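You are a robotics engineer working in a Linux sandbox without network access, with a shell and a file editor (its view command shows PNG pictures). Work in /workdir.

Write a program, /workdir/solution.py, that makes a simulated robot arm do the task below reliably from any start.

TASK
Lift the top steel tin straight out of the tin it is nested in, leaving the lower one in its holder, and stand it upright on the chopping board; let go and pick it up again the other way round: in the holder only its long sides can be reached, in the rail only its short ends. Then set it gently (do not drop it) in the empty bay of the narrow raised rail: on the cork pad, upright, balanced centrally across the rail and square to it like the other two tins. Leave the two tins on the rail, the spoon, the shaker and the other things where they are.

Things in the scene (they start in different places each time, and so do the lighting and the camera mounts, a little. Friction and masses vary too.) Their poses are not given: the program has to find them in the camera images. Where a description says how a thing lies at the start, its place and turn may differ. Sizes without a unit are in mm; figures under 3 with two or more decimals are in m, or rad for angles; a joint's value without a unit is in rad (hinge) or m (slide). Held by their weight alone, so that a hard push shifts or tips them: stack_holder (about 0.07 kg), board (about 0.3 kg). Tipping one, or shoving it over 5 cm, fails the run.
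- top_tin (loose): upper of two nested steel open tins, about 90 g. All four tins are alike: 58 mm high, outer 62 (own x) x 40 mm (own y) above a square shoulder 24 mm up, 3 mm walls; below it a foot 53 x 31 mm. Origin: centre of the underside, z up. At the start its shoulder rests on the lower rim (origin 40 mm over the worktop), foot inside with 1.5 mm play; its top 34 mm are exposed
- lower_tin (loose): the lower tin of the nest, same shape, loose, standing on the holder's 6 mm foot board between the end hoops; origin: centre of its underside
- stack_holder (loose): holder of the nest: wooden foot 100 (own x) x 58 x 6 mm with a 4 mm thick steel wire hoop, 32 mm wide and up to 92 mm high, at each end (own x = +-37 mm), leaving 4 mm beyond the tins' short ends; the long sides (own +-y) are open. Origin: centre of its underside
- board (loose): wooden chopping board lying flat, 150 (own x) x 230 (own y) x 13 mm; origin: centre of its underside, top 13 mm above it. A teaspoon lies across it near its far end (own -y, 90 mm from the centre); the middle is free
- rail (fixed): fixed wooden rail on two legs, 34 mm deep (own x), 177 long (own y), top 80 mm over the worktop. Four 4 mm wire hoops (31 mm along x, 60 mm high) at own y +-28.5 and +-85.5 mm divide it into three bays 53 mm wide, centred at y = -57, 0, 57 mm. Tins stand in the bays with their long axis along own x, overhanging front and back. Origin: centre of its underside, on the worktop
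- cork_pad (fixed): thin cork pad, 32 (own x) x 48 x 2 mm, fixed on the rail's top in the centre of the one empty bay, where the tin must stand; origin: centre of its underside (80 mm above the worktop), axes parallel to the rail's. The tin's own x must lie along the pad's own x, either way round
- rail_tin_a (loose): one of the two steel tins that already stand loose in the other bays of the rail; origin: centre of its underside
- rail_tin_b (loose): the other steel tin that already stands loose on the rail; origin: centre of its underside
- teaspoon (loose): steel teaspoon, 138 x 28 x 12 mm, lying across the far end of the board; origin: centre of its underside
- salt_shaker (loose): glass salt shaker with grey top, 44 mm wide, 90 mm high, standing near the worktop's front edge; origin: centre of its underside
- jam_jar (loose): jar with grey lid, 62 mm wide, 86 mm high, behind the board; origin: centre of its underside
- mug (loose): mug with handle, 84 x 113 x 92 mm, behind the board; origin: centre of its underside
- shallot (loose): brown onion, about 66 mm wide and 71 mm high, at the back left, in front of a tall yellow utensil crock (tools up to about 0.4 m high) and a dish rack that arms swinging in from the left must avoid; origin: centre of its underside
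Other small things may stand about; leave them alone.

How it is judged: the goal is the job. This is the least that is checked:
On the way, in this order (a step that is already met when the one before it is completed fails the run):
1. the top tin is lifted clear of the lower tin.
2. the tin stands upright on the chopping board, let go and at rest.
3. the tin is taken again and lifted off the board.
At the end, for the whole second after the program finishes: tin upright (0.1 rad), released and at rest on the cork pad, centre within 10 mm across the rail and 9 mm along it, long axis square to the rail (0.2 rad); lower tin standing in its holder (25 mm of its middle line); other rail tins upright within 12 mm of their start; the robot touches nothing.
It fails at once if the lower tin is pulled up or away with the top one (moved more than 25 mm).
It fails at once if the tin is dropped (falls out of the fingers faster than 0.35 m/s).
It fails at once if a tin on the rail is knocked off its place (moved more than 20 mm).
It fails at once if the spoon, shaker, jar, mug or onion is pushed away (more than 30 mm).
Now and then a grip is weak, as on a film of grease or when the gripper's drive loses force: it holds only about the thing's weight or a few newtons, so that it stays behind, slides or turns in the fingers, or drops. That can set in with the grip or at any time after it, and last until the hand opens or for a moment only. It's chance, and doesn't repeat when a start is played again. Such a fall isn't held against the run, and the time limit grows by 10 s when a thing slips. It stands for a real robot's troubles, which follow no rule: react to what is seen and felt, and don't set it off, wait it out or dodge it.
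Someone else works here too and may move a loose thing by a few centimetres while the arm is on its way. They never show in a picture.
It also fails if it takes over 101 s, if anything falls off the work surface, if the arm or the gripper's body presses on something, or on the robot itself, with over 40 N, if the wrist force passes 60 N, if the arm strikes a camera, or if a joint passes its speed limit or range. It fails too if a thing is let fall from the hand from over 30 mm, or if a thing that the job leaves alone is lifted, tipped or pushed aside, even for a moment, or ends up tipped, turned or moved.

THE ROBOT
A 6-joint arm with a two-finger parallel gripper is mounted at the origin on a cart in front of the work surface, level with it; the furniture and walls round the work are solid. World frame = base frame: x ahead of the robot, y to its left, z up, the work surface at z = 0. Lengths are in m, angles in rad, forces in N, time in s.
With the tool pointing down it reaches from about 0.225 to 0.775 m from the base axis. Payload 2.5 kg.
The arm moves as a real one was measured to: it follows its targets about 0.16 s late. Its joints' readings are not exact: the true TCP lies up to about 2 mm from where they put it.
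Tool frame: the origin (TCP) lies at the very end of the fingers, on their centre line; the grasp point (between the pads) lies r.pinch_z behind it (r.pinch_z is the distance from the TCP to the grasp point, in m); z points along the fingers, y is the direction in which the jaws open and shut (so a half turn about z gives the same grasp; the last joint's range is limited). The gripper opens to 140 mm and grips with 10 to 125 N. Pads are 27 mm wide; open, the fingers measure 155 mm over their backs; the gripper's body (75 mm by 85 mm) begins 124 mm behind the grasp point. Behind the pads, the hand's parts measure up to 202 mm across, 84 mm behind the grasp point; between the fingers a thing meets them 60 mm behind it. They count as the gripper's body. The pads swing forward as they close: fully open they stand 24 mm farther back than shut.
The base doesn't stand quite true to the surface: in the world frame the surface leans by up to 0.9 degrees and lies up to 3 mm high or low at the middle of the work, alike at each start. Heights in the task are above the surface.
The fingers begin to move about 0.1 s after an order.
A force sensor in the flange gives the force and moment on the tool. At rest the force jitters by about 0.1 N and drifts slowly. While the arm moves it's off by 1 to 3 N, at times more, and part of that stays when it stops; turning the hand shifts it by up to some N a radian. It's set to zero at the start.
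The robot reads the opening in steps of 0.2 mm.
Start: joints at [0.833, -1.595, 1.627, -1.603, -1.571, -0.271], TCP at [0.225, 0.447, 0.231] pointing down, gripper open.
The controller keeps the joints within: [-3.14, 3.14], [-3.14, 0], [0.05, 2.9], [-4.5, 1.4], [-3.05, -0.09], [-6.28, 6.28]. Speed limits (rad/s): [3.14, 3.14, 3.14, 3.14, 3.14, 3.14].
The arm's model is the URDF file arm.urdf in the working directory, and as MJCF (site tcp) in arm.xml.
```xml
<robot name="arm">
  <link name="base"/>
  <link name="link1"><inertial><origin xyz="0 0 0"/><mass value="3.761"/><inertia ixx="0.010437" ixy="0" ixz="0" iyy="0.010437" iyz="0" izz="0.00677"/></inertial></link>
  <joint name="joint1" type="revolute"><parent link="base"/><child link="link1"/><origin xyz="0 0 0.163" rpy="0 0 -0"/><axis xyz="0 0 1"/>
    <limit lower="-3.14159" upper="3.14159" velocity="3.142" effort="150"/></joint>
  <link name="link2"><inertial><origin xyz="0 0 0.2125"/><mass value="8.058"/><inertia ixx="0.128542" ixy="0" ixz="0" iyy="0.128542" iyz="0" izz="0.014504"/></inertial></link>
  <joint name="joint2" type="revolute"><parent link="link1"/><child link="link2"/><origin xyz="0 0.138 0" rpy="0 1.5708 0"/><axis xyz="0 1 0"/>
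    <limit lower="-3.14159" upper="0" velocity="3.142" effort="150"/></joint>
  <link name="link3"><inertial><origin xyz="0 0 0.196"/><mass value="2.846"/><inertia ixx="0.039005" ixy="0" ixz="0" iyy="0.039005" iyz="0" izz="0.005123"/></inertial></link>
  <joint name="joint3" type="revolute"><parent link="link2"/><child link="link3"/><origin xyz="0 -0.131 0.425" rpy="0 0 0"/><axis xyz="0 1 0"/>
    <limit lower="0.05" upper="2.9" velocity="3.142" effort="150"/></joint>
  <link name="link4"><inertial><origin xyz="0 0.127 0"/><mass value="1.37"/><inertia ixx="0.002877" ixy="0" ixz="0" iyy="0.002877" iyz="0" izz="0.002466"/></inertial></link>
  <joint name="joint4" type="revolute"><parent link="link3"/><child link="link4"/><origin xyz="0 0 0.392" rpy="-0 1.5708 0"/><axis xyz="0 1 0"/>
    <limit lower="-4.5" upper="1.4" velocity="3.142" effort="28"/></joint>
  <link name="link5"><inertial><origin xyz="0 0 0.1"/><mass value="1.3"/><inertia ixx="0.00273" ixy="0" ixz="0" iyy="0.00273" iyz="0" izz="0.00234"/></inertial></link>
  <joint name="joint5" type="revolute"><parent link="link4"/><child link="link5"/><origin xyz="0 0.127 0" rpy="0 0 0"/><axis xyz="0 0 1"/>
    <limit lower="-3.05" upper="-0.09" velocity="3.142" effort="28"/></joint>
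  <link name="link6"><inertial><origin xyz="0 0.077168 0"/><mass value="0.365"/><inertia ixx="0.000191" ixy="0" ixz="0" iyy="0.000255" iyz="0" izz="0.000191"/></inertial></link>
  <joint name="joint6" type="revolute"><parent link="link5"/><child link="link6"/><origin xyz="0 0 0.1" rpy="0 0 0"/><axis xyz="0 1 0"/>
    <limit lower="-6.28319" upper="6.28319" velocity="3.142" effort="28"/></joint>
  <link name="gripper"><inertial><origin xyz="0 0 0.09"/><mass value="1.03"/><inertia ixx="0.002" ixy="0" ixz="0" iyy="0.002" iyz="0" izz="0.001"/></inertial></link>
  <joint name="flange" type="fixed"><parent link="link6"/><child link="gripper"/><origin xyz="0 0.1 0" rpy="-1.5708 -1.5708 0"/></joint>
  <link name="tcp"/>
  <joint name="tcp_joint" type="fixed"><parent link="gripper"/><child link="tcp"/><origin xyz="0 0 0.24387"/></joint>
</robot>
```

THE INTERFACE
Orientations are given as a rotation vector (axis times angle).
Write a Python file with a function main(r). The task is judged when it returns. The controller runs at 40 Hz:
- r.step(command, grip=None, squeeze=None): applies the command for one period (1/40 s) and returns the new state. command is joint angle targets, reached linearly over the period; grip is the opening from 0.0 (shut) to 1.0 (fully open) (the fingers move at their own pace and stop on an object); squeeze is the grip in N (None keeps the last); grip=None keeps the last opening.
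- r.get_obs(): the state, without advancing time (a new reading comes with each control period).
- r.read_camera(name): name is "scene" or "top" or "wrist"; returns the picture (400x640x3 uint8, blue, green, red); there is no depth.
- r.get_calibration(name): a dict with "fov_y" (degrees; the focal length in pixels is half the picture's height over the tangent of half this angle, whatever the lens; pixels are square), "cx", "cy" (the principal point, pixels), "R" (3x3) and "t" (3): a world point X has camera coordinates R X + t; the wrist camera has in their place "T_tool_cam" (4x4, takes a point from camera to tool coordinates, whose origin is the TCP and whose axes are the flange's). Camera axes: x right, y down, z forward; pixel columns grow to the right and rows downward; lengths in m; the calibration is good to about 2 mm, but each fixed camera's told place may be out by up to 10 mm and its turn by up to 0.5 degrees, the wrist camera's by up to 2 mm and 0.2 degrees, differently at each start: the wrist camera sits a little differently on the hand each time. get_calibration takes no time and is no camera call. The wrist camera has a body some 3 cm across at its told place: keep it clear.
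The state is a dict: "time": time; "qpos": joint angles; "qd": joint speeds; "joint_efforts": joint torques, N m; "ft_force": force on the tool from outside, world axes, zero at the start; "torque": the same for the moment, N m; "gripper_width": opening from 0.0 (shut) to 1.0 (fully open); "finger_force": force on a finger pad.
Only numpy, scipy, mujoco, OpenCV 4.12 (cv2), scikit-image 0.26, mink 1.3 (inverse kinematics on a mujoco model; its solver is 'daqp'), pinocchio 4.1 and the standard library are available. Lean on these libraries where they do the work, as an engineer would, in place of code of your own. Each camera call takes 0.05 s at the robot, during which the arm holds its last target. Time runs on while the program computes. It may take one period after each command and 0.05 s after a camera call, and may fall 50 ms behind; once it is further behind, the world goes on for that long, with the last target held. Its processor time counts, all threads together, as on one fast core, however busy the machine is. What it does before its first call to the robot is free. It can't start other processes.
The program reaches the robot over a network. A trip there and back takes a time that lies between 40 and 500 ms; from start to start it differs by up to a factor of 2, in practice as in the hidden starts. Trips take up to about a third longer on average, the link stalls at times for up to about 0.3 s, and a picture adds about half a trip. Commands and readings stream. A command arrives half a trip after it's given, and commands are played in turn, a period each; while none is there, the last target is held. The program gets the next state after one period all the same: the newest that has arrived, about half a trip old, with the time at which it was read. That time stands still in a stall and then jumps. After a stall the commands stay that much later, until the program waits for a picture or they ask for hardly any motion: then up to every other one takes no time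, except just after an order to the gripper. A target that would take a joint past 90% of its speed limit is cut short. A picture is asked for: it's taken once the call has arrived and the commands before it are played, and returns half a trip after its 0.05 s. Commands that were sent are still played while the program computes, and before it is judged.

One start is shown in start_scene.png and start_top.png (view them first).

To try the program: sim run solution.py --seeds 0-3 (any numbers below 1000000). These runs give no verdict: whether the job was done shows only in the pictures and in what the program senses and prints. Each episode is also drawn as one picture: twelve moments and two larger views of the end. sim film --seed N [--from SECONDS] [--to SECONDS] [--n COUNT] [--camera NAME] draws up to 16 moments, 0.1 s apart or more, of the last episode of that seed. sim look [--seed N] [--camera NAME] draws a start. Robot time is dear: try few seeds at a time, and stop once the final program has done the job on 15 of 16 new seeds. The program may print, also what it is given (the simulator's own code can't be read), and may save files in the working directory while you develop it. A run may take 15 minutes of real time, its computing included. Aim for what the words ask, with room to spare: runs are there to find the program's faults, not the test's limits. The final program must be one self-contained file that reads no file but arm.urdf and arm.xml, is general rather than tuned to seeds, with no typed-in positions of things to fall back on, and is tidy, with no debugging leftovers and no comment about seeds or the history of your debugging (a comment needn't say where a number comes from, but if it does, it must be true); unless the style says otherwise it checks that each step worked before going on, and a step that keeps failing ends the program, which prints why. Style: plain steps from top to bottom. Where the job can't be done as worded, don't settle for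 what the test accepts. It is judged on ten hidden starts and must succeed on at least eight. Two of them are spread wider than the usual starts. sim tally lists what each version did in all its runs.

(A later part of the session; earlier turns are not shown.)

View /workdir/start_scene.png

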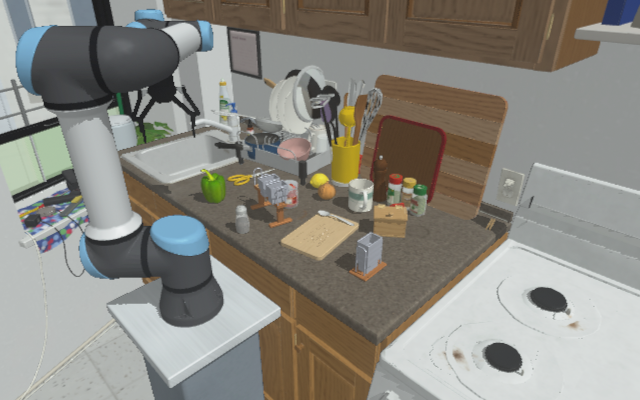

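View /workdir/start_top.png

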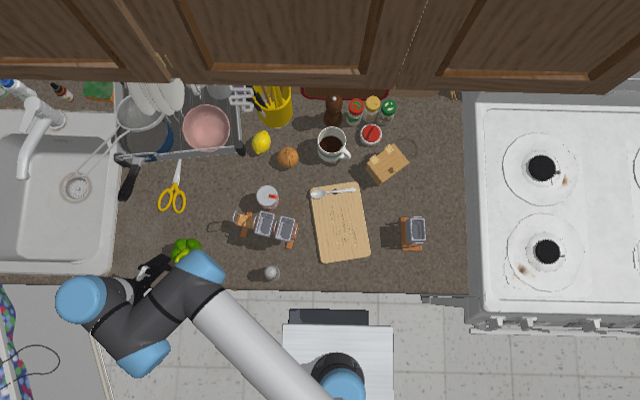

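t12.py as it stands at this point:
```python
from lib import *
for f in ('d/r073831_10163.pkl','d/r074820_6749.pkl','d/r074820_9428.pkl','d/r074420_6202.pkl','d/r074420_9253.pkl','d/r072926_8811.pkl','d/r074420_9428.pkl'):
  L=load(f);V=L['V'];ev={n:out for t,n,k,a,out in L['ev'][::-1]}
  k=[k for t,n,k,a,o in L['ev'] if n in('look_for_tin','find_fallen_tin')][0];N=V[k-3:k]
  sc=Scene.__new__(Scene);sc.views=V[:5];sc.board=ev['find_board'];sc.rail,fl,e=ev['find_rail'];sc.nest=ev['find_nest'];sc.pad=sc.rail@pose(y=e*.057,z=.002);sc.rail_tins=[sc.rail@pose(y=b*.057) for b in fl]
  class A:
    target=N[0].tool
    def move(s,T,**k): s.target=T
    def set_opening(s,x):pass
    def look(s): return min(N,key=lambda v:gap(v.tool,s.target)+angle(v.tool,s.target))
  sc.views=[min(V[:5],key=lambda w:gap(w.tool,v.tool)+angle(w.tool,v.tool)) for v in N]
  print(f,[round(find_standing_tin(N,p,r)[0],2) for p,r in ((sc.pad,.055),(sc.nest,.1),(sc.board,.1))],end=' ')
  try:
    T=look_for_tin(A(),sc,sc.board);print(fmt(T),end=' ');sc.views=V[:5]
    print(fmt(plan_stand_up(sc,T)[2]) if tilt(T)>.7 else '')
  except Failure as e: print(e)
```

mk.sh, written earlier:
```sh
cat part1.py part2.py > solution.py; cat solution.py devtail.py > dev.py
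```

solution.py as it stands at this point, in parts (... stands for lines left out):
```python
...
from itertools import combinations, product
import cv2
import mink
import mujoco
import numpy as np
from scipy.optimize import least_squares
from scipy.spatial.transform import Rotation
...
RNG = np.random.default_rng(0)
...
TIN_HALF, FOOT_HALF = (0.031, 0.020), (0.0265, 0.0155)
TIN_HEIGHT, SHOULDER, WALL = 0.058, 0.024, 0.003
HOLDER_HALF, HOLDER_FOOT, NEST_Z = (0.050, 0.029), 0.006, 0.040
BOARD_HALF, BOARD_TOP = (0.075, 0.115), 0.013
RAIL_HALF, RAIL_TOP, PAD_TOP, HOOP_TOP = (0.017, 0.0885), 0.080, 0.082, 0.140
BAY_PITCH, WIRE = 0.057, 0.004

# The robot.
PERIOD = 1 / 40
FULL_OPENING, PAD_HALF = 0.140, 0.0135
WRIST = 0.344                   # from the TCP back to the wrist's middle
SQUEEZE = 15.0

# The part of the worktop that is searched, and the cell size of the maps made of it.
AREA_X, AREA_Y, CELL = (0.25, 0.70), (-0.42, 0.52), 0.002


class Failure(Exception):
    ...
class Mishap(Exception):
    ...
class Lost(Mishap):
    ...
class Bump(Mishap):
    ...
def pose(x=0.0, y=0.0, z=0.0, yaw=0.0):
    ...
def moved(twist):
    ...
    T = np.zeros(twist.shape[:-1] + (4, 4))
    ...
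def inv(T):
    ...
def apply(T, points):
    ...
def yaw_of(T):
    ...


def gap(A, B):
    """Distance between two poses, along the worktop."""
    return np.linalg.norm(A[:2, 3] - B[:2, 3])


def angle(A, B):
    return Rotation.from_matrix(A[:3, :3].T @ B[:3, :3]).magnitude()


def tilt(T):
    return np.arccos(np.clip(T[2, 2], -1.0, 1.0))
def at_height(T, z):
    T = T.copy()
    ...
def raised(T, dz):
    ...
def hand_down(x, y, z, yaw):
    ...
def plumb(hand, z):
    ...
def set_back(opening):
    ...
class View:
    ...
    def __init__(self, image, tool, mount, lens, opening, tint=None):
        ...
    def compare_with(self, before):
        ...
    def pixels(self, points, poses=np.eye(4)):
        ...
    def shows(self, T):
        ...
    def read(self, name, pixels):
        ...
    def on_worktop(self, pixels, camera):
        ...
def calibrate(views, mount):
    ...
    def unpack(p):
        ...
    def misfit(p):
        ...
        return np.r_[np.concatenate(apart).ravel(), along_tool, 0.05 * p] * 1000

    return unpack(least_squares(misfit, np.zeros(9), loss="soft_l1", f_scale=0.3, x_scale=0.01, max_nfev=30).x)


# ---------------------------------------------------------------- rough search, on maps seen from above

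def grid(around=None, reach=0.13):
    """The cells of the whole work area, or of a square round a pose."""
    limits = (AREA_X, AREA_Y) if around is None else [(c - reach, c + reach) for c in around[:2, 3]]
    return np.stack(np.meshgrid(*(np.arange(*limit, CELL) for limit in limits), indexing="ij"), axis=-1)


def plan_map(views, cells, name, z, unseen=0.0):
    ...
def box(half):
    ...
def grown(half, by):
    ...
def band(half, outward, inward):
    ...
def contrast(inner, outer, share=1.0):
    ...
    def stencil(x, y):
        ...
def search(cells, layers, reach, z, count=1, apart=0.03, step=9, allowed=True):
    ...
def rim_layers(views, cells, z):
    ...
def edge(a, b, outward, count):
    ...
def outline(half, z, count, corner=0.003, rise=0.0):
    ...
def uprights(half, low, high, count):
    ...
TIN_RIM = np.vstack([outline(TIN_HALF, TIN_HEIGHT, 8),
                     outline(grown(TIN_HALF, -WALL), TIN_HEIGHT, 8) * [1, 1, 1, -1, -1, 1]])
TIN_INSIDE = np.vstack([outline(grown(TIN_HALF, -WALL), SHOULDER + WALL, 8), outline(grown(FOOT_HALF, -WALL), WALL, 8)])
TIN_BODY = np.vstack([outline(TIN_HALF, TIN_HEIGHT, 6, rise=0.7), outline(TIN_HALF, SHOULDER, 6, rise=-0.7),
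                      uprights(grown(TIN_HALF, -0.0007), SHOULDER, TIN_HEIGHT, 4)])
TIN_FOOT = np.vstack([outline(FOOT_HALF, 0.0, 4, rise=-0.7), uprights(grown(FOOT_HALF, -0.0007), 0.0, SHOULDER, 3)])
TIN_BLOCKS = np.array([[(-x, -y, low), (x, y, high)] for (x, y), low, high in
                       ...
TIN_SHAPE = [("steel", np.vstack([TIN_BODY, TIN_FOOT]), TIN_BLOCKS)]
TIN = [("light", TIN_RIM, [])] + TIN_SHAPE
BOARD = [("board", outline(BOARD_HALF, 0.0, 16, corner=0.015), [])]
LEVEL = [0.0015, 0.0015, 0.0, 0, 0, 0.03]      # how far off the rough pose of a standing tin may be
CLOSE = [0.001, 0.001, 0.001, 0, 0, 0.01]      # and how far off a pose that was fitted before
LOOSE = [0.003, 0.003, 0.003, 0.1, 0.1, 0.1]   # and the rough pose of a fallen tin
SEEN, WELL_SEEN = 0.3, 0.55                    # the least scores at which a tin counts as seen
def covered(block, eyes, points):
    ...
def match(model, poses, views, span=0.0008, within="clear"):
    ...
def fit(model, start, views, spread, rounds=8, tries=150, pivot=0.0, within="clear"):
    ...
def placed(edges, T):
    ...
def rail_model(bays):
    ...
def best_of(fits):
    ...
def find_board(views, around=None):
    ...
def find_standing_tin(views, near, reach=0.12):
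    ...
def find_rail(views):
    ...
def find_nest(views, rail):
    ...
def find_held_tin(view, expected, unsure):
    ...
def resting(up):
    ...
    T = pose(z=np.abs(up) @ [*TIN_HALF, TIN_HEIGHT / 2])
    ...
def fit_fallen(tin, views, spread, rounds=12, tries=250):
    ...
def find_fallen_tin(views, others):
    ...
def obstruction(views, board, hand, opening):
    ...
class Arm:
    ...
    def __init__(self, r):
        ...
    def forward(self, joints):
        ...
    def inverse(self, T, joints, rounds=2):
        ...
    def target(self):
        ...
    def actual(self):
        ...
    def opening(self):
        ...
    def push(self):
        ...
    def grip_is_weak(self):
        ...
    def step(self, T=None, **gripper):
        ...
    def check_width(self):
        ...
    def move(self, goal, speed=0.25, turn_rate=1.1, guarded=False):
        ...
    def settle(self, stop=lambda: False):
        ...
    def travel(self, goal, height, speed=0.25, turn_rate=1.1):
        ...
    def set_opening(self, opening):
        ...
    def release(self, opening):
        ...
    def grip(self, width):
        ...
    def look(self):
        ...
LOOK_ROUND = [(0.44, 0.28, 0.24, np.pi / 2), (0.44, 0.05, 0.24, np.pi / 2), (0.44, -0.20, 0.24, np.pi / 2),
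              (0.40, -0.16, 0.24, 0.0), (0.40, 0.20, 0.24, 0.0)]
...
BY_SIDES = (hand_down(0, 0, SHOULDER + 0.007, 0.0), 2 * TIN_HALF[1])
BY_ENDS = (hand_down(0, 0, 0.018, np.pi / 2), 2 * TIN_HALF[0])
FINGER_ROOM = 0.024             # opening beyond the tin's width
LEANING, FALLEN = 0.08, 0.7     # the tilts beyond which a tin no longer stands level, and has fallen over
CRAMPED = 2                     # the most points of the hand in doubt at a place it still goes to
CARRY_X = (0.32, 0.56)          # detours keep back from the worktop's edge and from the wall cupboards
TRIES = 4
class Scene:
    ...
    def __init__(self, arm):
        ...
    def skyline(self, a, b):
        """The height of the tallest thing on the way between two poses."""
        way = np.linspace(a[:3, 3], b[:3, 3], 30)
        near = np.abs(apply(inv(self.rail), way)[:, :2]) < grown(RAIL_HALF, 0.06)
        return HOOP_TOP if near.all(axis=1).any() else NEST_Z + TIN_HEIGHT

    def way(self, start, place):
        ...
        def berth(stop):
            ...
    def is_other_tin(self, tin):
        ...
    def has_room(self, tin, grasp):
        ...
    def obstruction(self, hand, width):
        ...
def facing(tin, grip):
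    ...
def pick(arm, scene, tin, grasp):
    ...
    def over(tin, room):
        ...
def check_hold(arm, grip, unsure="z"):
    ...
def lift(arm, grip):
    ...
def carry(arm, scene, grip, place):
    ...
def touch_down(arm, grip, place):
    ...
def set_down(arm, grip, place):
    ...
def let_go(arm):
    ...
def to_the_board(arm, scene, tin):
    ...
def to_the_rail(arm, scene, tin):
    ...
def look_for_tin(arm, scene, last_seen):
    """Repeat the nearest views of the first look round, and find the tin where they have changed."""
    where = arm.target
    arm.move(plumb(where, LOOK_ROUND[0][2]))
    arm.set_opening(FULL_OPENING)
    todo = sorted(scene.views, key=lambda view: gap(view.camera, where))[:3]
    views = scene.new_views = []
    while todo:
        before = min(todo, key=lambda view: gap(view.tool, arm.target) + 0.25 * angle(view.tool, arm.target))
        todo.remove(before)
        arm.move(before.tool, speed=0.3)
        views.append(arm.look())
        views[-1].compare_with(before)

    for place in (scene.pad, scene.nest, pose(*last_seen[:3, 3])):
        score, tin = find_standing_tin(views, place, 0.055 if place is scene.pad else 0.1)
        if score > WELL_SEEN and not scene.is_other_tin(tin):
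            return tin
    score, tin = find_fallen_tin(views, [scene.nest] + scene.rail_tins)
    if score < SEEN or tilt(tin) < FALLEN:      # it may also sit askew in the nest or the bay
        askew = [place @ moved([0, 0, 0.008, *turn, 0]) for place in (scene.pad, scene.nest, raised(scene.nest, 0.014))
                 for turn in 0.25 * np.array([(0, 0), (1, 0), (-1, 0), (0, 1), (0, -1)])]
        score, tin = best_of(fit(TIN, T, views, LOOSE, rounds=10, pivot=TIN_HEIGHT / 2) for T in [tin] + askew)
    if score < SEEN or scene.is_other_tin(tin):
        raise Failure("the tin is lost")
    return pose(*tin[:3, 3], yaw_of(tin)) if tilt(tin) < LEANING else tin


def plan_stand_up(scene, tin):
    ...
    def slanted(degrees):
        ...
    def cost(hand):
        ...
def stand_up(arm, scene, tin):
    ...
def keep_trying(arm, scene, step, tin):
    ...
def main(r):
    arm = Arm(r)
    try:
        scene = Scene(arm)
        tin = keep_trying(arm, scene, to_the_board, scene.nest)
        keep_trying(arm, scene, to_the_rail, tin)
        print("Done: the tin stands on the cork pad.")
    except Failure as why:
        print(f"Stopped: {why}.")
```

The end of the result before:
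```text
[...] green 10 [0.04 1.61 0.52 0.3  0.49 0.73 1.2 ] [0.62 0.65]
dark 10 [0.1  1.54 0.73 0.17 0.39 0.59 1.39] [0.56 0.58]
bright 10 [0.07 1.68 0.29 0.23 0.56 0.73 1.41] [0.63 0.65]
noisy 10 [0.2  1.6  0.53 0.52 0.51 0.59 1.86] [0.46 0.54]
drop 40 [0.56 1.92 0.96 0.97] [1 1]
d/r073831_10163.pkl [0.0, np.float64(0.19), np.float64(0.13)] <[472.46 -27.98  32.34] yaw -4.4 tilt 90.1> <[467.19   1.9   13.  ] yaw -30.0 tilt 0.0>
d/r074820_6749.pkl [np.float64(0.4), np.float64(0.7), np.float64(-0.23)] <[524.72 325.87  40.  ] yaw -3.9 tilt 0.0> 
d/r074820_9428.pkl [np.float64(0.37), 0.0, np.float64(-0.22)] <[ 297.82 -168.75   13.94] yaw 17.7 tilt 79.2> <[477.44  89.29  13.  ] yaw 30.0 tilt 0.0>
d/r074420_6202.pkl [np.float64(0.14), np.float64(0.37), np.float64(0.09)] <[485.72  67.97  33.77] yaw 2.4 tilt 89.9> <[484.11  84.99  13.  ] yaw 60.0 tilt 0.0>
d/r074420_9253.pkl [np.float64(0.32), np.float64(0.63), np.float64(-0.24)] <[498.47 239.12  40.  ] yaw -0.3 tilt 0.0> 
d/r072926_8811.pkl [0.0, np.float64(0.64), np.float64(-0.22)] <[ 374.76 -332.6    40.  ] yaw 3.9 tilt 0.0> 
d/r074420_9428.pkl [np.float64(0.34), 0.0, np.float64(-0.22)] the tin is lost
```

```bash
cd /workdir; python - <<'E'
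s=open('part2.py').read()
a=s.index('    for place in (scene.pad, scene.nest, pose(');b=s.index('    if score < SEEN or scene.is_other_tin(tin):\n        raise Failure("the tin is lost")')
s=s[:a]+'''    seats = [place for place in (scene.pad, scene.nest, pose(*last_seen[:3, 3])) if gap(place, where) < 0.08]
    for place in seats:
        score, tin = find_standing_tin(views, place, 0.055 if place is scene.pad else 0.1)
        if score > WELL_SEEN and not scene.is_other_tin(tin):
            return tin
    score, tin = find_fallen_tin(views, [scene.nest] + scene.rail_tins)
    if score < SEEN or tilt(tin) < FALLEN:      # it may also sit askew in the nest or the bay
        askew = [place @ moved([0, 0, z, *turn, 0]) for place, z in product(seats[:1], (0.008, 0.022))
                 for turn in 0.25 * np.array([(0, 0), (1, 0), (-1, 0), (0, 1), (0, -1)])]
        score, tin = best_of(fit(TIN, T, views, LOOSE, rounds=10, pivot=TIN_HEIGHT / 2) for T in [tin] + askew)
'''+s[b:]
open('part2.py','w').write(s)
E
sh mk.sh; awk 'length>120{print FILENAME": "FNR}' solution.py; sed -n 360,680p solution.py; cat dev.py tamper_drop.py > devdrop.py; sim run devdrop.py --seeds 4,8 | grep -v -e drawn -e find_board | cut -c1-150 | grep -e seed -e peaks -A30 -e DROP | tail -80
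```

```text
solution.py: 456
            if name == "light":     # steel that faces up is brighter than other steel, but not than all else
                step = np.tanh((a - b) / 0.1)
                value = view.read("steel", at_in) * np.maximum(step, 0.6 - 1.6 * view.read("steel", at_out))
            else:
                value = 2 * a - b - 1
            total, weight = total + (seen * value).sum(axis=1), weight + seen.sum(axis=1)
        scores.append(total / np.maximum(weight, len(edges) * (0.12 if len(blocks) else 0.5)))
    return np.average(scores, axis=0, weights=[2 if name == "light" else 1 for name, _, _ in model])


def fit(model, start, views, spread, rounds=8, tries=150, pivot=0.0, within="clear"):
    """Refine a pose by sampling ever closer round the best; `spread` is in the thing's own axes."""
    spread, centre = np.array(spread, float), np.zeros(6)
    span = np.geomspace(max(0.001, 0.8 * spread[:3].max()), 0.0008, rounds - 2)
    about, back = start @ pose(z=pivot), pose(z=-pivot)
    for i in range(rounds):
        twists = centre + spread * RNG.standard_normal((tries, 6))
        scores = match(model, about @ moved(twists) @ back, views, span[min(i, rounds - 3)], within)
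        best = twists[np.argsort(scores)[-tries // 10:]]
        centre, spread = best.mean(axis=0), 0.4 * spread + 0.6 * best.std(axis=0)
    found = about @ moved(centre) @ back
    return match(model, found[None], views, within=within)[0], found


def placed(edges, T):
    return np.hstack([apply(T, edges[:, :3]), edges[:, 3:] @ T[:3, :3].T])


def rail_model(bays):
    """The rail's hoops, with tins in the given bays; the origin is the middle of its top."""
    tins = [pose(y=bay * BAY_PITCH) for bay in bays]
    bars = [edge([-0.01, y + s * WIRE / 2, HOOP_TOP - RAIL_TOP - WIRE / 2],
                 [0.01, y + s * WIRE / 2, HOOP_TOP - RAIL_TOP - WIRE / 2], [0, s, 0], 6)
            for y in BAY_PITCH * np.arange(-1.5, 2) for s in (-1, 1)]
    return [("light", np.vstack([placed(TIN_RIM, T) for T in tins] + bars), []), ("steel", np.vstack(bars), [])]


# ---------------------------------------------------------------- finding the things

def best_of(fits):
    return max(fits, key=lambda scored: scored[0])


def find_board(views, around=None):
    """The middle of the board's top, anywhere or within 9 cm of where it was."""
    cells = grid(around, 0.22)
    allowed = around is None or np.linalg.norm(cells - around[:2, 3], axis=-1) < 0.09
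    steel = plan_map(views, cells, "steel", BOARD_TOP)      # may hide the board, so it counts neither way
    layer = plan_map(views, cells, "board", BOARD_TOP, 0.5) + 0.5 * steel - 0.5
    stencil = contrast(box(BOARD_HALF), box(grown(BOARD_HALF, 0.02)), 0.5)
    rough, = search(cells, [(layer, stencil)], 0.17, BOARD_TOP, step=6, allowed=allowed)
    board = fit(BOARD, rough, views, [0.003, 0.003, 0, 0, 0, 0.03])[1]
    if plan_map(views, grid(board, 0.06), "board", BOARD_TOP, 0.5).mean() < 0.3:
        raise Failure("the chopping board was not found")
    return board


def find_standing_tin(views, near, reach=0.12):
    """An upright tin near a pose and at its height, as (score, pose)."""
    views = [view for view in views if view.shows(near)]
    if not views:
        return 0.0, near
    cells, z = grid(near, reach), near[2, 3]
    rough = search(cells, rim_layers(views, cells, z), 0.045, z, count=3, apart=0.005, step=4)
    return best_of(fit(TIN, T, views, LEVEL) for T in rough)


def find_rail(views):
    """The middle of the rail's top, its two filled bays and its empty one (each -1, 0 or 1)."""
    cells = grid()
    rough = search(cells, rim_layers(views, cells, RAIL_TOP), 0.045, RAIL_TOP, count=5)
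    tins = [T for score, T in (find_standing_tin(views, T, 0.055) for T in rough) if score > SEEN]
    choices = []
    for a, b in combinations(tins, 2):
        along = b[:2, 3] - a[:2, 3]
        bays = round(np.linalg.norm(along) / BAY_PITCH)
        if bays not in (1, 2) or abs(np.linalg.norm(along) - bays * BAY_PITCH) > 0.012:
            continue
        for first in range(-1, 2 - bays):
            rail = pose(*a[:3, 3], np.arctan2(-along[0], along[1])) @ pose(y=-first * BAY_PITCH)
            filled = (first, first + bays)
            empty = -sum(filled)
            cells = grid(rail @ pose(y=empty * BAY_PITCH), 0.01)
            cork = plan_map(views, cells, "wood", PAD_TOP) + plan_map(views, cells, "board", PAD_TOP)
            if cork.mean() > 0.3:
                choices.append((*fit(rail_model(filled), rail, views, CLOSE), filled, empty))
    if not choices:
        raise Failure("the rail, with two tins and an empty bay, was not found")
    return best_of(choices)[1:]


def find_nest(views, rail):
    """The top tin of the nest: a tin at the nest's height with the holder's wooden foot under it."""
    cells = grid()
    foot = contrast(box(HOLDER_HALF), box(grown(HOLDER_HALF, 0.012)))
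    layers = rim_layers(views, cells, NEST_Z) + [(2 * plan_map(views, cells, "wood", HOLDER_FOOT), foot)]
    off_rail = (np.abs(apply(inv(rail), np.insert(cells, 2, 0.0, axis=2))[..., :2]) > grown(RAIL_HALF, 0.045)).any(axis=-1)
    rough = search(cells, layers, 0.075, NEST_Z, count=3, allowed=off_rail)
    for group in [views] + [[view] for view in reversed(views)]:      # singly if it was moved between views
        score, tin = best_of(find_standing_tin(group, T, 0.07) for T in rough)
        if score > SEEN:
            return tin
    raise Failure("the nest of tins was not found")


def find_held_tin(view, expected, unsure):
    """The tin between the fingers, as (score, pose).

    It is taken to be as expected, but for a small shift along its `unsure` axes, unless a pose
    that is slid or turned about the jaws' axis matches clearly better.
    """
    grip, eye = inv(expected) @ view.tool, (inv(expected) @ view.camera)[:2, 3]
    far_side = TIN_INSIDE[TIN_INSIDE[:, 3:5] @ eye < -0.7 * np.linalg.norm(eye)]
    model = [("light", np.vstack([TIN_RIM, far_side]), [])] + TIN_SHAPE
    kept = fit(model, expected, [view], [0.001 * (axis in unsure) for axis in "xyz"] + [0, 0, 0], within="whole")
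    guesses = view.tool @ moved([(x, 0, z, 0, turn, 0) for x, z, turn in product(
        np.arange(-0.015, 0.016, 0.003), np.arange(-0.006, 0.04, 0.003), np.arange(-0.6, 0.61, 0.1))]) @ inv(grip)
    guesses = guesses[np.argsort(match(model, guesses, [view], 0.0015, "whole"))[-4:]]
    jaws = np.abs(grip[:3, 1])
    spread = np.r_[0.0015 - 0.001 * jaws, 0.04 * jaws]
    slipped = best_of(fit(model, T, [view], spread, pivot=TIN_HEIGHT, within="whole") for T in guesses)
    return slipped if slipped[0] > kept[0] + 0.12 else kept


def resting(up):
    """The tin lying or standing with its middle over the origin and its own direction `up` upward."""
    T = pose(z=np.abs(up) @ [*TIN_HALF, TIN_HEIGHT / 2])
    T[:3, :3] = Rotation.align_vectors([[0, 0, 1]], [up])[0].as_matrix()
    return T @ pose(z=-TIN_HEIGHT / 2)


def fit_fallen(tin, views, spread, rounds=12, tries=250):
    """Refine the pose of a fallen tin by its outline alone."""
    return fit(TIN_SHAPE, tin, views, spread, rounds, tries, pivot=TIN_HEIGHT / 2, within="telling")


def find_fallen_tin(views, others):
    """A tin in any attitude where the views show new steel, away from the other tins, as (score, pose)."""
    cells, fits = grid(), []
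    elsewhere = np.all([np.linalg.norm(cells - T[:2, 3], axis=-1) > 0.025 for T in others], axis=0)
    shifts = np.arange(-0.012, 0.013, 0.006)
    for z in (0.0, BOARD_TOP, PAD_TOP):
        new = cv2.blur(plan_map(views, cells, "new", z + 0.025), (21, 21)) * elsewhere
        x, y = cells[np.unravel_index(new.argmax(), new.shape)]
        if new.max() < 0.4:
            continue
        places = moved([(x + dx, y + dy, z, 0, 0, yaw) for dx, dy in product(shifts, repeat=2)
                        for yaw in np.radians(np.arange(0, 180, 15))])
        for up in np.vstack([np.eye(3), -np.eye(3)]):
            guesses = places @ resting(up)
            guess = guesses[match(TIN_SHAPE, guesses, views, 0.004, "telling").argmax()]
            fits.append(fit_fallen(guess, views, np.r_[0.003 * (1 - np.abs(up)), 0.1 * np.abs(up)], 6, 80))
    fits.sort(key=lambda scored: -scored[0])
    return best_of(fits[:1] + [fit_fallen(T, views, LOOSE) for _, T in fits[:5]] + [(0.0, np.eye(4))])


def obstruction(views, board, hand, opening):
    """How many points of the hand no view shows to be in free space, with bare worktop or board behind them."""
    fingers = product((-PAD_HALF, 0, PAD_HALF), np.outer((-1, 1), opening / 2 + np.array([0.002, 0.009])).ravel(),
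                      np.arange(0, -0.08, -0.01))
    linkage = product((-0.018, 0.018), np.linspace(-1, 1, 11) * (opening / 2 + 0.035), np.arange(-0.08, -0.14, -0.015))
    body = [(0.05 * np.cos(a), 0.06 * np.sin(a), z)
            for a, z in product(np.arange(0, 2 * np.pi, 0.4), np.arange(-0.14, -0.39, -0.015))]
    points = apply(hand, np.array([*fingers, *linkage, *body]))
    free = (points[:, 2] > HOOP_TOP + 0.01) | (points[:, 0] < AREA_X[0] + 0.015)
    points[points[:, 0] < AREA_X[0] + 0.07, 2] = 0.0      # at the front edge the floor is behind them: look beneath
    for view in views:
        pixels = view.pixels(points)
        behind = np.c_[view.on_worktop(pixels[0], view.camera), np.zeros(len(points))]
        on_board = (np.abs(apply(inv(board), behind)[:, :2]) < grown(BOARD_HALF, 0.015)).all(axis=1)
        free |= (view.read("bare", pixels)[0] > 0.8) & (on_board | (view.read("board", pixels)[0] < 0.5))
    return np.count_nonzero(~free)


# ---------------------------------------------------------------- the arm

class Arm:
    """Straight-line moves of the hand, the gripper and the wrist camera."""

    def __init__(self, r):
        self.r, self.state = r, r.get_obs()
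        self.lens = r.get_calibration("wrist")
        self.mount = np.array(self.lens["T_tool_cam"])
        self.base, self.tint = np.eye(4), None
        self.kinematics = mink.Configuration(mujoco.MjModel.from_xml_path("arm.xml"))
        self.task = mink.FrameTask("tcp", "site", position_cost=1.0, orientation_cost=0.3)
        self.joints = np.array(self.state["qpos"])
        self.closed_on = None       # the width of what the fingers were last told to close on
        self.holding = False

    def forward(self, joints):
        self.kinematics.update(joints)
        return self.base @ self.kinematics.get_transform_frame_to_world("tcp", "site").as_matrix()

    def inverse(self, T, joints, rounds=2):
        self.kinematics.update(joints)
        self.task.set_target(mink.SE3.from_matrix(inv(self.base) @ T))
        for _ in range(rounds):
            self.kinematics.integrate_inplace(mink.solve_ik(self.kinematics, [self.task], 1.0, "daqp", 1e-9), 1.0)
        return self.kinematics.q.copy()

    @property
    def target(self):
        return self.forward(self.joints)

    @property
    def actual(self):
        return self.forward(self.state["qpos"])

    @property
    def opening(self):
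        return self.state["gripper_width"] * FULL_OPENING

    @property
    def push(self):
        """The upward force on the hand."""
        return self.state["ft_force"][2]

    @property
    def grip_is_weak(self):
        return self.state["finger_force"] < SQUEEZE / 2

    def step(self, T=None, **gripper):
        if T is not None:
            joints = self.inverse(T, self.joints)
            if np.linalg.norm(self.forward(joints)[:3, 3] - T[:3, 3]) > 0.002:
                raise Failure("a place is out of the arm's reach")
            self.joints = joints
        self.state = self.r.step(self.joints, **gripper)
        self.check_width()

    def check_width(self):
        if self.holding and self.opening < self.closed_on - 0.008:
            self.closed_on, self.holding = None, False
            raise Lost("the tin slipped out of the fingers")

    def move(self, goal, speed=0.25, turn_rate=1.1, guarded=False):
        """Move in a straight line at a mean speed. A guarded move backs off if it meets something."""
        start, rest = self.target, self.push
        shift = goal[:3, 3] - start[:3, 3]
        turn = Rotation.from_matrix(start[:3, :3].T @ goal[:3, :3]).as_rotvec()
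        if abs(self.joints[5] + turn[2]) > 5.0:       # spin the long way round rather than wind up the last joint
            turn -= 2 * np.pi * turn / np.linalg.norm(turn)
        length, sweep = np.linalg.norm(shift), np.linalg.norm(turn)
        seconds = max(length / speed, sweep / turn_rate, 2.0 * np.sqrt(length), 0.7 * np.sqrt(sweep), 0.1)
        for s in np.linspace(0, 1, int(seconds / PERIOD) + 2)[1:]:
            share = s ** 3 * (10 - 15 * s + 6 * s * s)
            T = start @ moved(np.r_[0, 0, 0, share * turn])
            T[:3, 3] += share * shift
            self.step(T)
            if guarded and self.push - rest > 8.0:
                break
        if guarded and self.settle(lambda: self.push - rest > 8.0):
            self.move(start)
            raise Bump("something was in the way")

    def settle(self, stop=lambda: False):
        """Wait until the readings show the arm at its target; returns True if `stop` came first."""
        for _ in range(80):
            if stop():
                return True
            if np.abs(self.state["qpos"] - self.joints).max() < 0.0005:
                break
            self.step()
        return False

    def travel(self, goal, height, speed=0.25, turn_rate=1.1):
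        """Go to a pose, crossing the worktop with the TCP no lower than `height`."""
        if self.target[2, 3] < height - 0.002:
            self.move(at_height(self.target, height), speed)
        self.move(at_height(goal, max(height, goal[2, 3])), speed, turn_rate)
        if goal[2, 3] < height - 0.002:
            self.move(goal, speed)

    def set_opening(self, opening):
        self.closed_on, self.holding = None, False
        self.step(grip=opening / FULL_OPENING, squeeze=SQUEEZE)

    def release(self, opening):
        self.set_opening(opening)
        for _ in range(120):
            if abs(self.opening - opening) < 0.003:
                return
            self.step()
        raise Failure("the gripper does not open")

    def grip(self, width):
        """Close on something that should be `width` wide."""
        before, steady = self.opening, 0
        self.set_opening(0.0)
        self.closed_on = width
        for _ in range(120):
            time, opening = self.state["time"], self.opening
            self.step()
            if self.state["time"] > time:
                steady = steady + 1 if abs(self.opening - opening) < 0.0003 and opening < before - 0.002 else 0
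            if steady >= 6:
                break
        if abs(self.opening - width) > 0.004:
            raise Mishap(f"the fingers stopped at {self.opening * 1000:.0f} mm instead of {width * 1000:.0f} mm")
        if self.grip_is_weak:
            raise Mishap("the grip is weak")
        self.holding = True

    def look(self):
        for _ in range(10):
            self.step()
        for _ in range(3):
            image = self.r.read_camera("wrist")
            self.state = self.r.get_obs()
            if np.abs(self.state["qd"]).max() < 0.03:
                break
        view = View(image, self.actual, self.mount, self.lens, self.opening, self.tint)
        self.tint = view.tint
        return view


# ---------------------------------------------------------------- the steps

# Where the hand looks from at the start: (x, y, z, yaw). Together the views cover the work area.
LOOK_ROUND = [(0.44, 0.28, 0.24, np.pi / 2), (0.44, 0.05, 0.24, np.pi / 2), (0.44, -0.20, 0.24, np.pi / 2),
seed 4: ran (93.74 s, 7.37 s of it while the program computed)
  peaks (forces smoothed over 0.04 s; joint_speed as a share of its limit): {'wrist_N': 9.41, 'joint_speed': 0.63}
  printed:
    d/r080106_9428.pkl
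     10.4 find_rail <[ 448.2 -193.9   79.9] yaw -9.4 tilt 0.0> 0 1 -1 cpu 1.9
     11.1 find_nest <[506.  299.4  40. ] yaw -19.7 tilt 0.0> cpu 1.1
     12.8 find_standing_tin 0.80 <[506.5 299.6  40. ] yaw -19.6 tilt 0.0> cpu 0.2
     13.9 find_standing_tin 0.77 <[506.2 299.2  40. ] yaw -18.6 tilt 0.0> cpu 0.3
     15.8 pick <[ 0.  0. 31.] yaw 0.0 tilt 0.0>
          held 0.84 change <[-0.5  0.1 -0. ] yaw 0.0 tilt 0.0> F 14.9
          held 0.92 change <[0.  0.  0.6] yaw -0.0 tilt 0.0> F 14.9
          held 0.92 change <[0. 0. 0.] yaw 0.0 tilt 0.0> F 14.9
     26.4 set_down 
     27.0 find_standing_tin 0.86 <[477.   88.4  13. ] yaw -10.4 tilt 0.0> cpu 0.1
     29.1 find_standing_tin 0.82 <[476.8  89.   13. ] yaw -10.2 tilt 0.0> cpu 0.2
     30.2 find_standing_tin 0.84 <[476.8  89.   13. ] yaw -9.8 tilt 0.0> cpu 0.2
     32.2 pick <[ 0.  0. 18.] yaw 90.0 tilt 0.0>
          held 0.90 change <[0.2 0.  0. ] yaw 0.0 tilt 0.0> F 15.8
    DROP 36.3417 [408.4 -93.6 193. ]
    Trying again: the tin slipped out of the fingers.
     43.3 find_fallen_tin 0.65 <[ 317.9 -160.1   19. ] yaw 6.8 tilt 89.8> cpu 0.7
     43.3 look_for_tin <[ 317.9 -160.1   19. ] yaw 6.8 tilt 89.8>
     58.6 stand_up <[482.2 117.1  33. ] yaw -10.0 tilt 90.0>
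          held 0.98 change <[-0.2 -0.8 -1.3] yaw -0.0 tilt 0.0> F 15.9
          held 0.95 change <[-0.  0.  0.] yaw 0.0 tilt 0.0> F 15.9
     70.6 set_down 
     71.4 stand_up <[477.2  88.5  13. ] yaw 10.0 tilt 0.0>
     75.0 find_standing_tin 0.84 <[476.5  90.9  13. ] yaw 8.5 tilt 0.0> cpu 0.2
     76.1 find_standing_tin 0.82 <[476.4  91.3  13. ] yaw 9.3 tilt 0.0> cpu 0.2
     78.2 pick <[ 0.  0. 18.] yaw 90.0 tilt 0.0>
          held 0.91 change <[ 0.  -0.5  0. ] yaw -0.0 tilt 0.0> F 15.8
          held 0.83 change <[-0.   0.  -0.1] yaw 0.0 tilt 0.0> F 15.8
          held 0.85 change <[-0.   0.  -0.1] yaw 0.0 tilt 0.0> F 15.8
     91.7 set_down 
     92.3 to_the_rail <[ 438.9 -249.7   81.9] yaw -10.3 tilt 0.0>
    Done: the tin stands on the cork pad.
seed 8: ran (66.62 s, 5.15 s of it while the program computed)
  peaks (forces smoothed over 0.04 s; joint_speed as a share of its limit): {'wrist_N': 14.42, 'joint_speed': 0.63}
  printed:
    d/r080106_12437.pkl
     10.8 find_rail <[ 466.7 -176.8   80. ] yaw -177.7 tilt 0.0> -1 1 0 cpu 1.9
     11.5 find_nest <[451.2 273.8  40. ] yaw 17.7 tilt 0.0> cpu 1.2
     13.2 find_standing_tin 0.79 <[451.6 274.4  40. ] yaw 18.1 tilt 0.0> cpu 0.2
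     14.3 find_standing_tin 0.79 <[451.4 274.1  40. ] yaw 18.5 tilt 0.0> cpu 0.2
     16.4 pick <[ 0.  0. 31.] yaw 0.0 tilt 0.0>
          held 0.86 change <[-0.8  0.2  0. ] yaw -0.0 tilt 0.0> F 14.8
          held 0.95 change <[ 0.  -0.  -0.1] yaw -0.0 tilt 0.0> F 14.8
          held 0.96 change <[ 0.   0.  -0.8] yaw 0.0 tilt 0.0> F 14.8
     28.9 set_down 
     29.8 find_standing_tin 0.89 <[441.9  31.7  13. ] yaw 1.5 tilt 0.0> cpu 0.3
     32.2 find_standing_tin 0.90 <[441.8  32.2  13. ] yaw 1.8 tilt 0.0> cpu 0.3
     33.4 find_standing_tin 0.90 <[441.8  32.6  13. ] yaw 1.4 tilt 0.0> cpu 0.2
     35.7 pick <[ 0.  0. 18.] yaw 90.0 tilt 0.0>
          held 0.94 change <[ 0.2 -0.7 -0. ] yaw -0.0 tilt 0.0> F 16.0
          held 0.76 change <[0.  0.  1.9] yaw -0.0 tilt 0.0> F 16.0
    DROP 42.3167 [ 466.5 -176.1  178.8]
    Trying again: the tin slipped out of the fingers.
     49.0 find_standing_tin 0.81 <[ 466.7 -176.7   82. ] yaw 2.5 tilt 0.0> cpu 0.2
     49.0 look_for_tin <[ 466.7 -176.7   82. ] yaw 2.5 tilt 0.0>
     54.5 pick <[ 0.  0. 18.] yaw 90.0 tilt 0.0>
          held 0.77 change <[ 0.2 -0.7  0. ] yaw -0.0 tilt 0.0> F 15.4
          held 0.76 change <[ 0.   0.  -2.1] yaw -0.0 tilt 0.0> F 15.4
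          held 0.77 change <[0.  0.  1.8] yaw -0.0 tilt 0.0> F 15.4
     64.4 set_down 
     65.1 to_the_rail <[ 466.6 -176.8   82. ] yaw 2.8 tilt 0.0>
    Done: the tin stands on the cork pad.
2 run
```

```bash
cd /workdir; python - <<'E'
s=open('part1.py').read()
s=s.replace('''    off_rail = (np.abs(apply(inv(rail), np.insert(cells, 2, 0.0, axis=2))[..., :2]) > grown(RAIL_HALF, 0.045)).any(axis=-1)
''','''    off_rail = ~over_box(rail, grown(RAIL_HALF, 0.045), cells)
''')
s=s.replace('''def angle(A, B):''','''def over_box(T, half, places):
    """Which places (x, y) lie within a rectangle round an upright pose."""
    return (np.abs((places - T[:2, 3]) @ T[:2, :2]) < half).all(axis=-1)


def angle(A, B):''')
s=s.replace("def grid(around=None, reach=0.13):","def grid(around=None, reach=None):").replace("SQUEEZE = 15.0","SQUEEZE = 15.0                  # N")
open('part1.py','w').write(s)
s=open('part2.py').read()
s=s.replace('''        behind = np.c_[view.on_worktop(pixels[0], view.camera), np.zeros(len(points))]
        on_board = (np.abs(apply(inv(board), behind)[:, :2]) < grown(BOARD_HALF, 0.015)).all(axis=1)
''','''        on_board = over_box(board, grown(BOARD_HALF, 0.015), view.on_worktop(pixels[0], view.camera))
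''')
s=s.replace('''        way = np.linspace(a[:3, 3], b[:3, 3], 30)
        near = np.abs(apply(inv(self.rail), way)[:, :2]) < grown(RAIL_HALF, 0.06)
        return HOOP_TOP if near.all(axis=1).any() else NEST_Z + TIN_HEIGHT
''','''        near_rail = over_box(self.rail, grown(RAIL_HALF, 0.06), np.linspace(a[:2, 3], b[:2, 3], 30)).any()
        return HOOP_TOP if near_rail else NEST_Z + TIN_HEIGHT
''')
s=s.replace("def inverse(self, T, joints, rounds=2):\n        self.kinematics.update(joints)","def inverse(self, T):\n        self.kinematics.update(self.joints)").replace("        for _ in range(rounds):\n            self.kin","        for _ in range(2):\n            self.kin").replace("self.inverse(T, self.joints)","self.inverse(T)")
s=s.replace("def travel(self, goal, height, speed=0.25, turn_rate=1.1):","def travel(self, goal, height):").replace("self.move(at_height(self.target, height), speed)","self.move(at_height(self.target, height))").replace("max(height, goal[2, 3])), speed, turn_rate)","max(height, goal[2, 3])))").replace("self.move(goal, speed)","self.move(goal)")
s=s.replace('''        keep_trying(arm, scene, to_the_rail, tin)
        print("Done: the tin stands on the cork pad.")
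''','''        tin = keep_trying(arm, scene, to_the_rail, tin)
        print(f"Done: the tin stands on the cork pad, {gap(tin, scene.pad) * 1000:.1f} mm from its middle.")
''')
s=s.replace('''    def look(self):
''','''    def look(self):
        """Take a wrist picture once the arm has come to rest."""
''')
open('part2.py','w').write(s)
E
sh mk.sh; awk 'length>120{print FILENAME": "FNR}' solution.py; python t12.py | cut -c1-20,75-; sim run solution.py --seeds 100-107
```

```text
d/r073831_10163.pkl .96  32.41] yaw 175.6 tilt 90.3> <[467.19   1.9   13.  ] yaw 150.0 tilt 0.0>
d/r074820_6749.pkl [the tin is lost
d/r074820_9428.pkl [68.73   14.01] yaw 17.8 tilt 79.3> <[477.44  89.29  13.  ] yaw 30.0 tilt 0.0>
d/r074420_6202.pkl [<[485.74  68.01  33.74] yaw 2.4 tilt 89.4> <[484.11  84.99  13.  ] yaw 60.0 tilt 0.0>
d/r074420_9253.pkl [<[ 375.45 -141.16   18.28] yaw 33.1 tilt 89.3> <[483.97  -9.58  33.  ] yaw -50.0 tilt 90.0>
d/r072926_8811.pkl [ost
d/r074420_9428.pkl [ost
seed 100: ran (51.18 s, 4.3 s of it while the program computed)
  peaks (forces smoothed over 0.04 s; joint_speed as a share of its limit): {'wrist_N': 13.32, 'joint_speed': 0.63}
  printed:
    Done: the tin stands on the cork pad, 0.5 mm from its middle.
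seed 101: ran (51.38 s, 4.12 s of it while the program computed)
  peaks (forces smoothed over 0.04 s; joint_speed as a share of its limit): {'wrist_N': 15.81, 'joint_speed': 0.63}
  printed:
    Done: the tin stands on the cork pad, 0.2 mm from its middle.
seed 102: ran (46.03 s, 4.92 s of it while the program computed)
  peaks (forces smoothed over 0.04 s; joint_speed as a share of its limit): {'wrist_N': 10.44, 'joint_speed': 0.63}
  printed:
    Done: the tin stands on the cork pad, 0.4 mm from its middle.
seed 103: ran (53.86 s, 3.58 s of it while the program computed)
  peaks (forces smoothed over 0.04 s; joint_speed as a share of its limit): {'wrist_N': 14.48, 'joint_speed': 0.63}
  printed:
    Done: the tin stands on the cork pad, 0.2 mm from its middle.
seed 104: ran (53.0 s, 4.25 s of it while the program computed)
  peaks (forces smoothed over 0.04 s; joint_speed as a share of its limit): {'wrist_N': 13.47, 'joint_speed': 0.63}
  printed:
    Done: the tin stands on the cork pad, 0.3 mm from its middle.
seed 105: ran (51.18 s, 4.93 s of it while the program computed)
  peaks (forces smoothed over 0.04 s; joint_speed as a share of its limit): {'wrist_N': 13.93, 'joint_speed': 0.63}
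  printed:
    Done: the tin stands on the cork pad, 0.5 mm from its middle.
seed 106: ran (50.21 s, 3.19 s of it while the program computed)
  peaks (forces smoothed over 0.04 s; joint_speed as a share of its limit): {'wrist_N': 11.11, 'joint_speed': 0.63}
  printed:
    Done: the tin stands on the cork pad, 0.0 mm from its middle.
seed 107: ran (48.57 s, 4.17 s of it while the program computed)
  peaks (forces smoothed over 0.04 s; joint_speed as a share of its limit): {'wrist_N': 13.12, 'joint_speed': 0.63}
  printed:
    Done: the tin stands on the cork pad, 0.5 mm from its middle.
seed 100 drawn, picture: /workdir/pics/film_36_100.png
seed 101 drawn, picture: /workdir/pics/film_36_101.png
seed 102 drawn, picture: /workdir/pics/film_36_102.png
seed 103 drawn, picture: /workdir/pics/film_36_103.png
seed 104 drawn, picture: /workdir/pics/film_36_104.png
seed 105 drawn, picture: /workdir/pics/film_36_105.png
seed 106 drawn, picture: /workdir/pics/film_36_106.png
seed 107 drawn, picture: /workdir/pics/film_36_107.png
8 run
```

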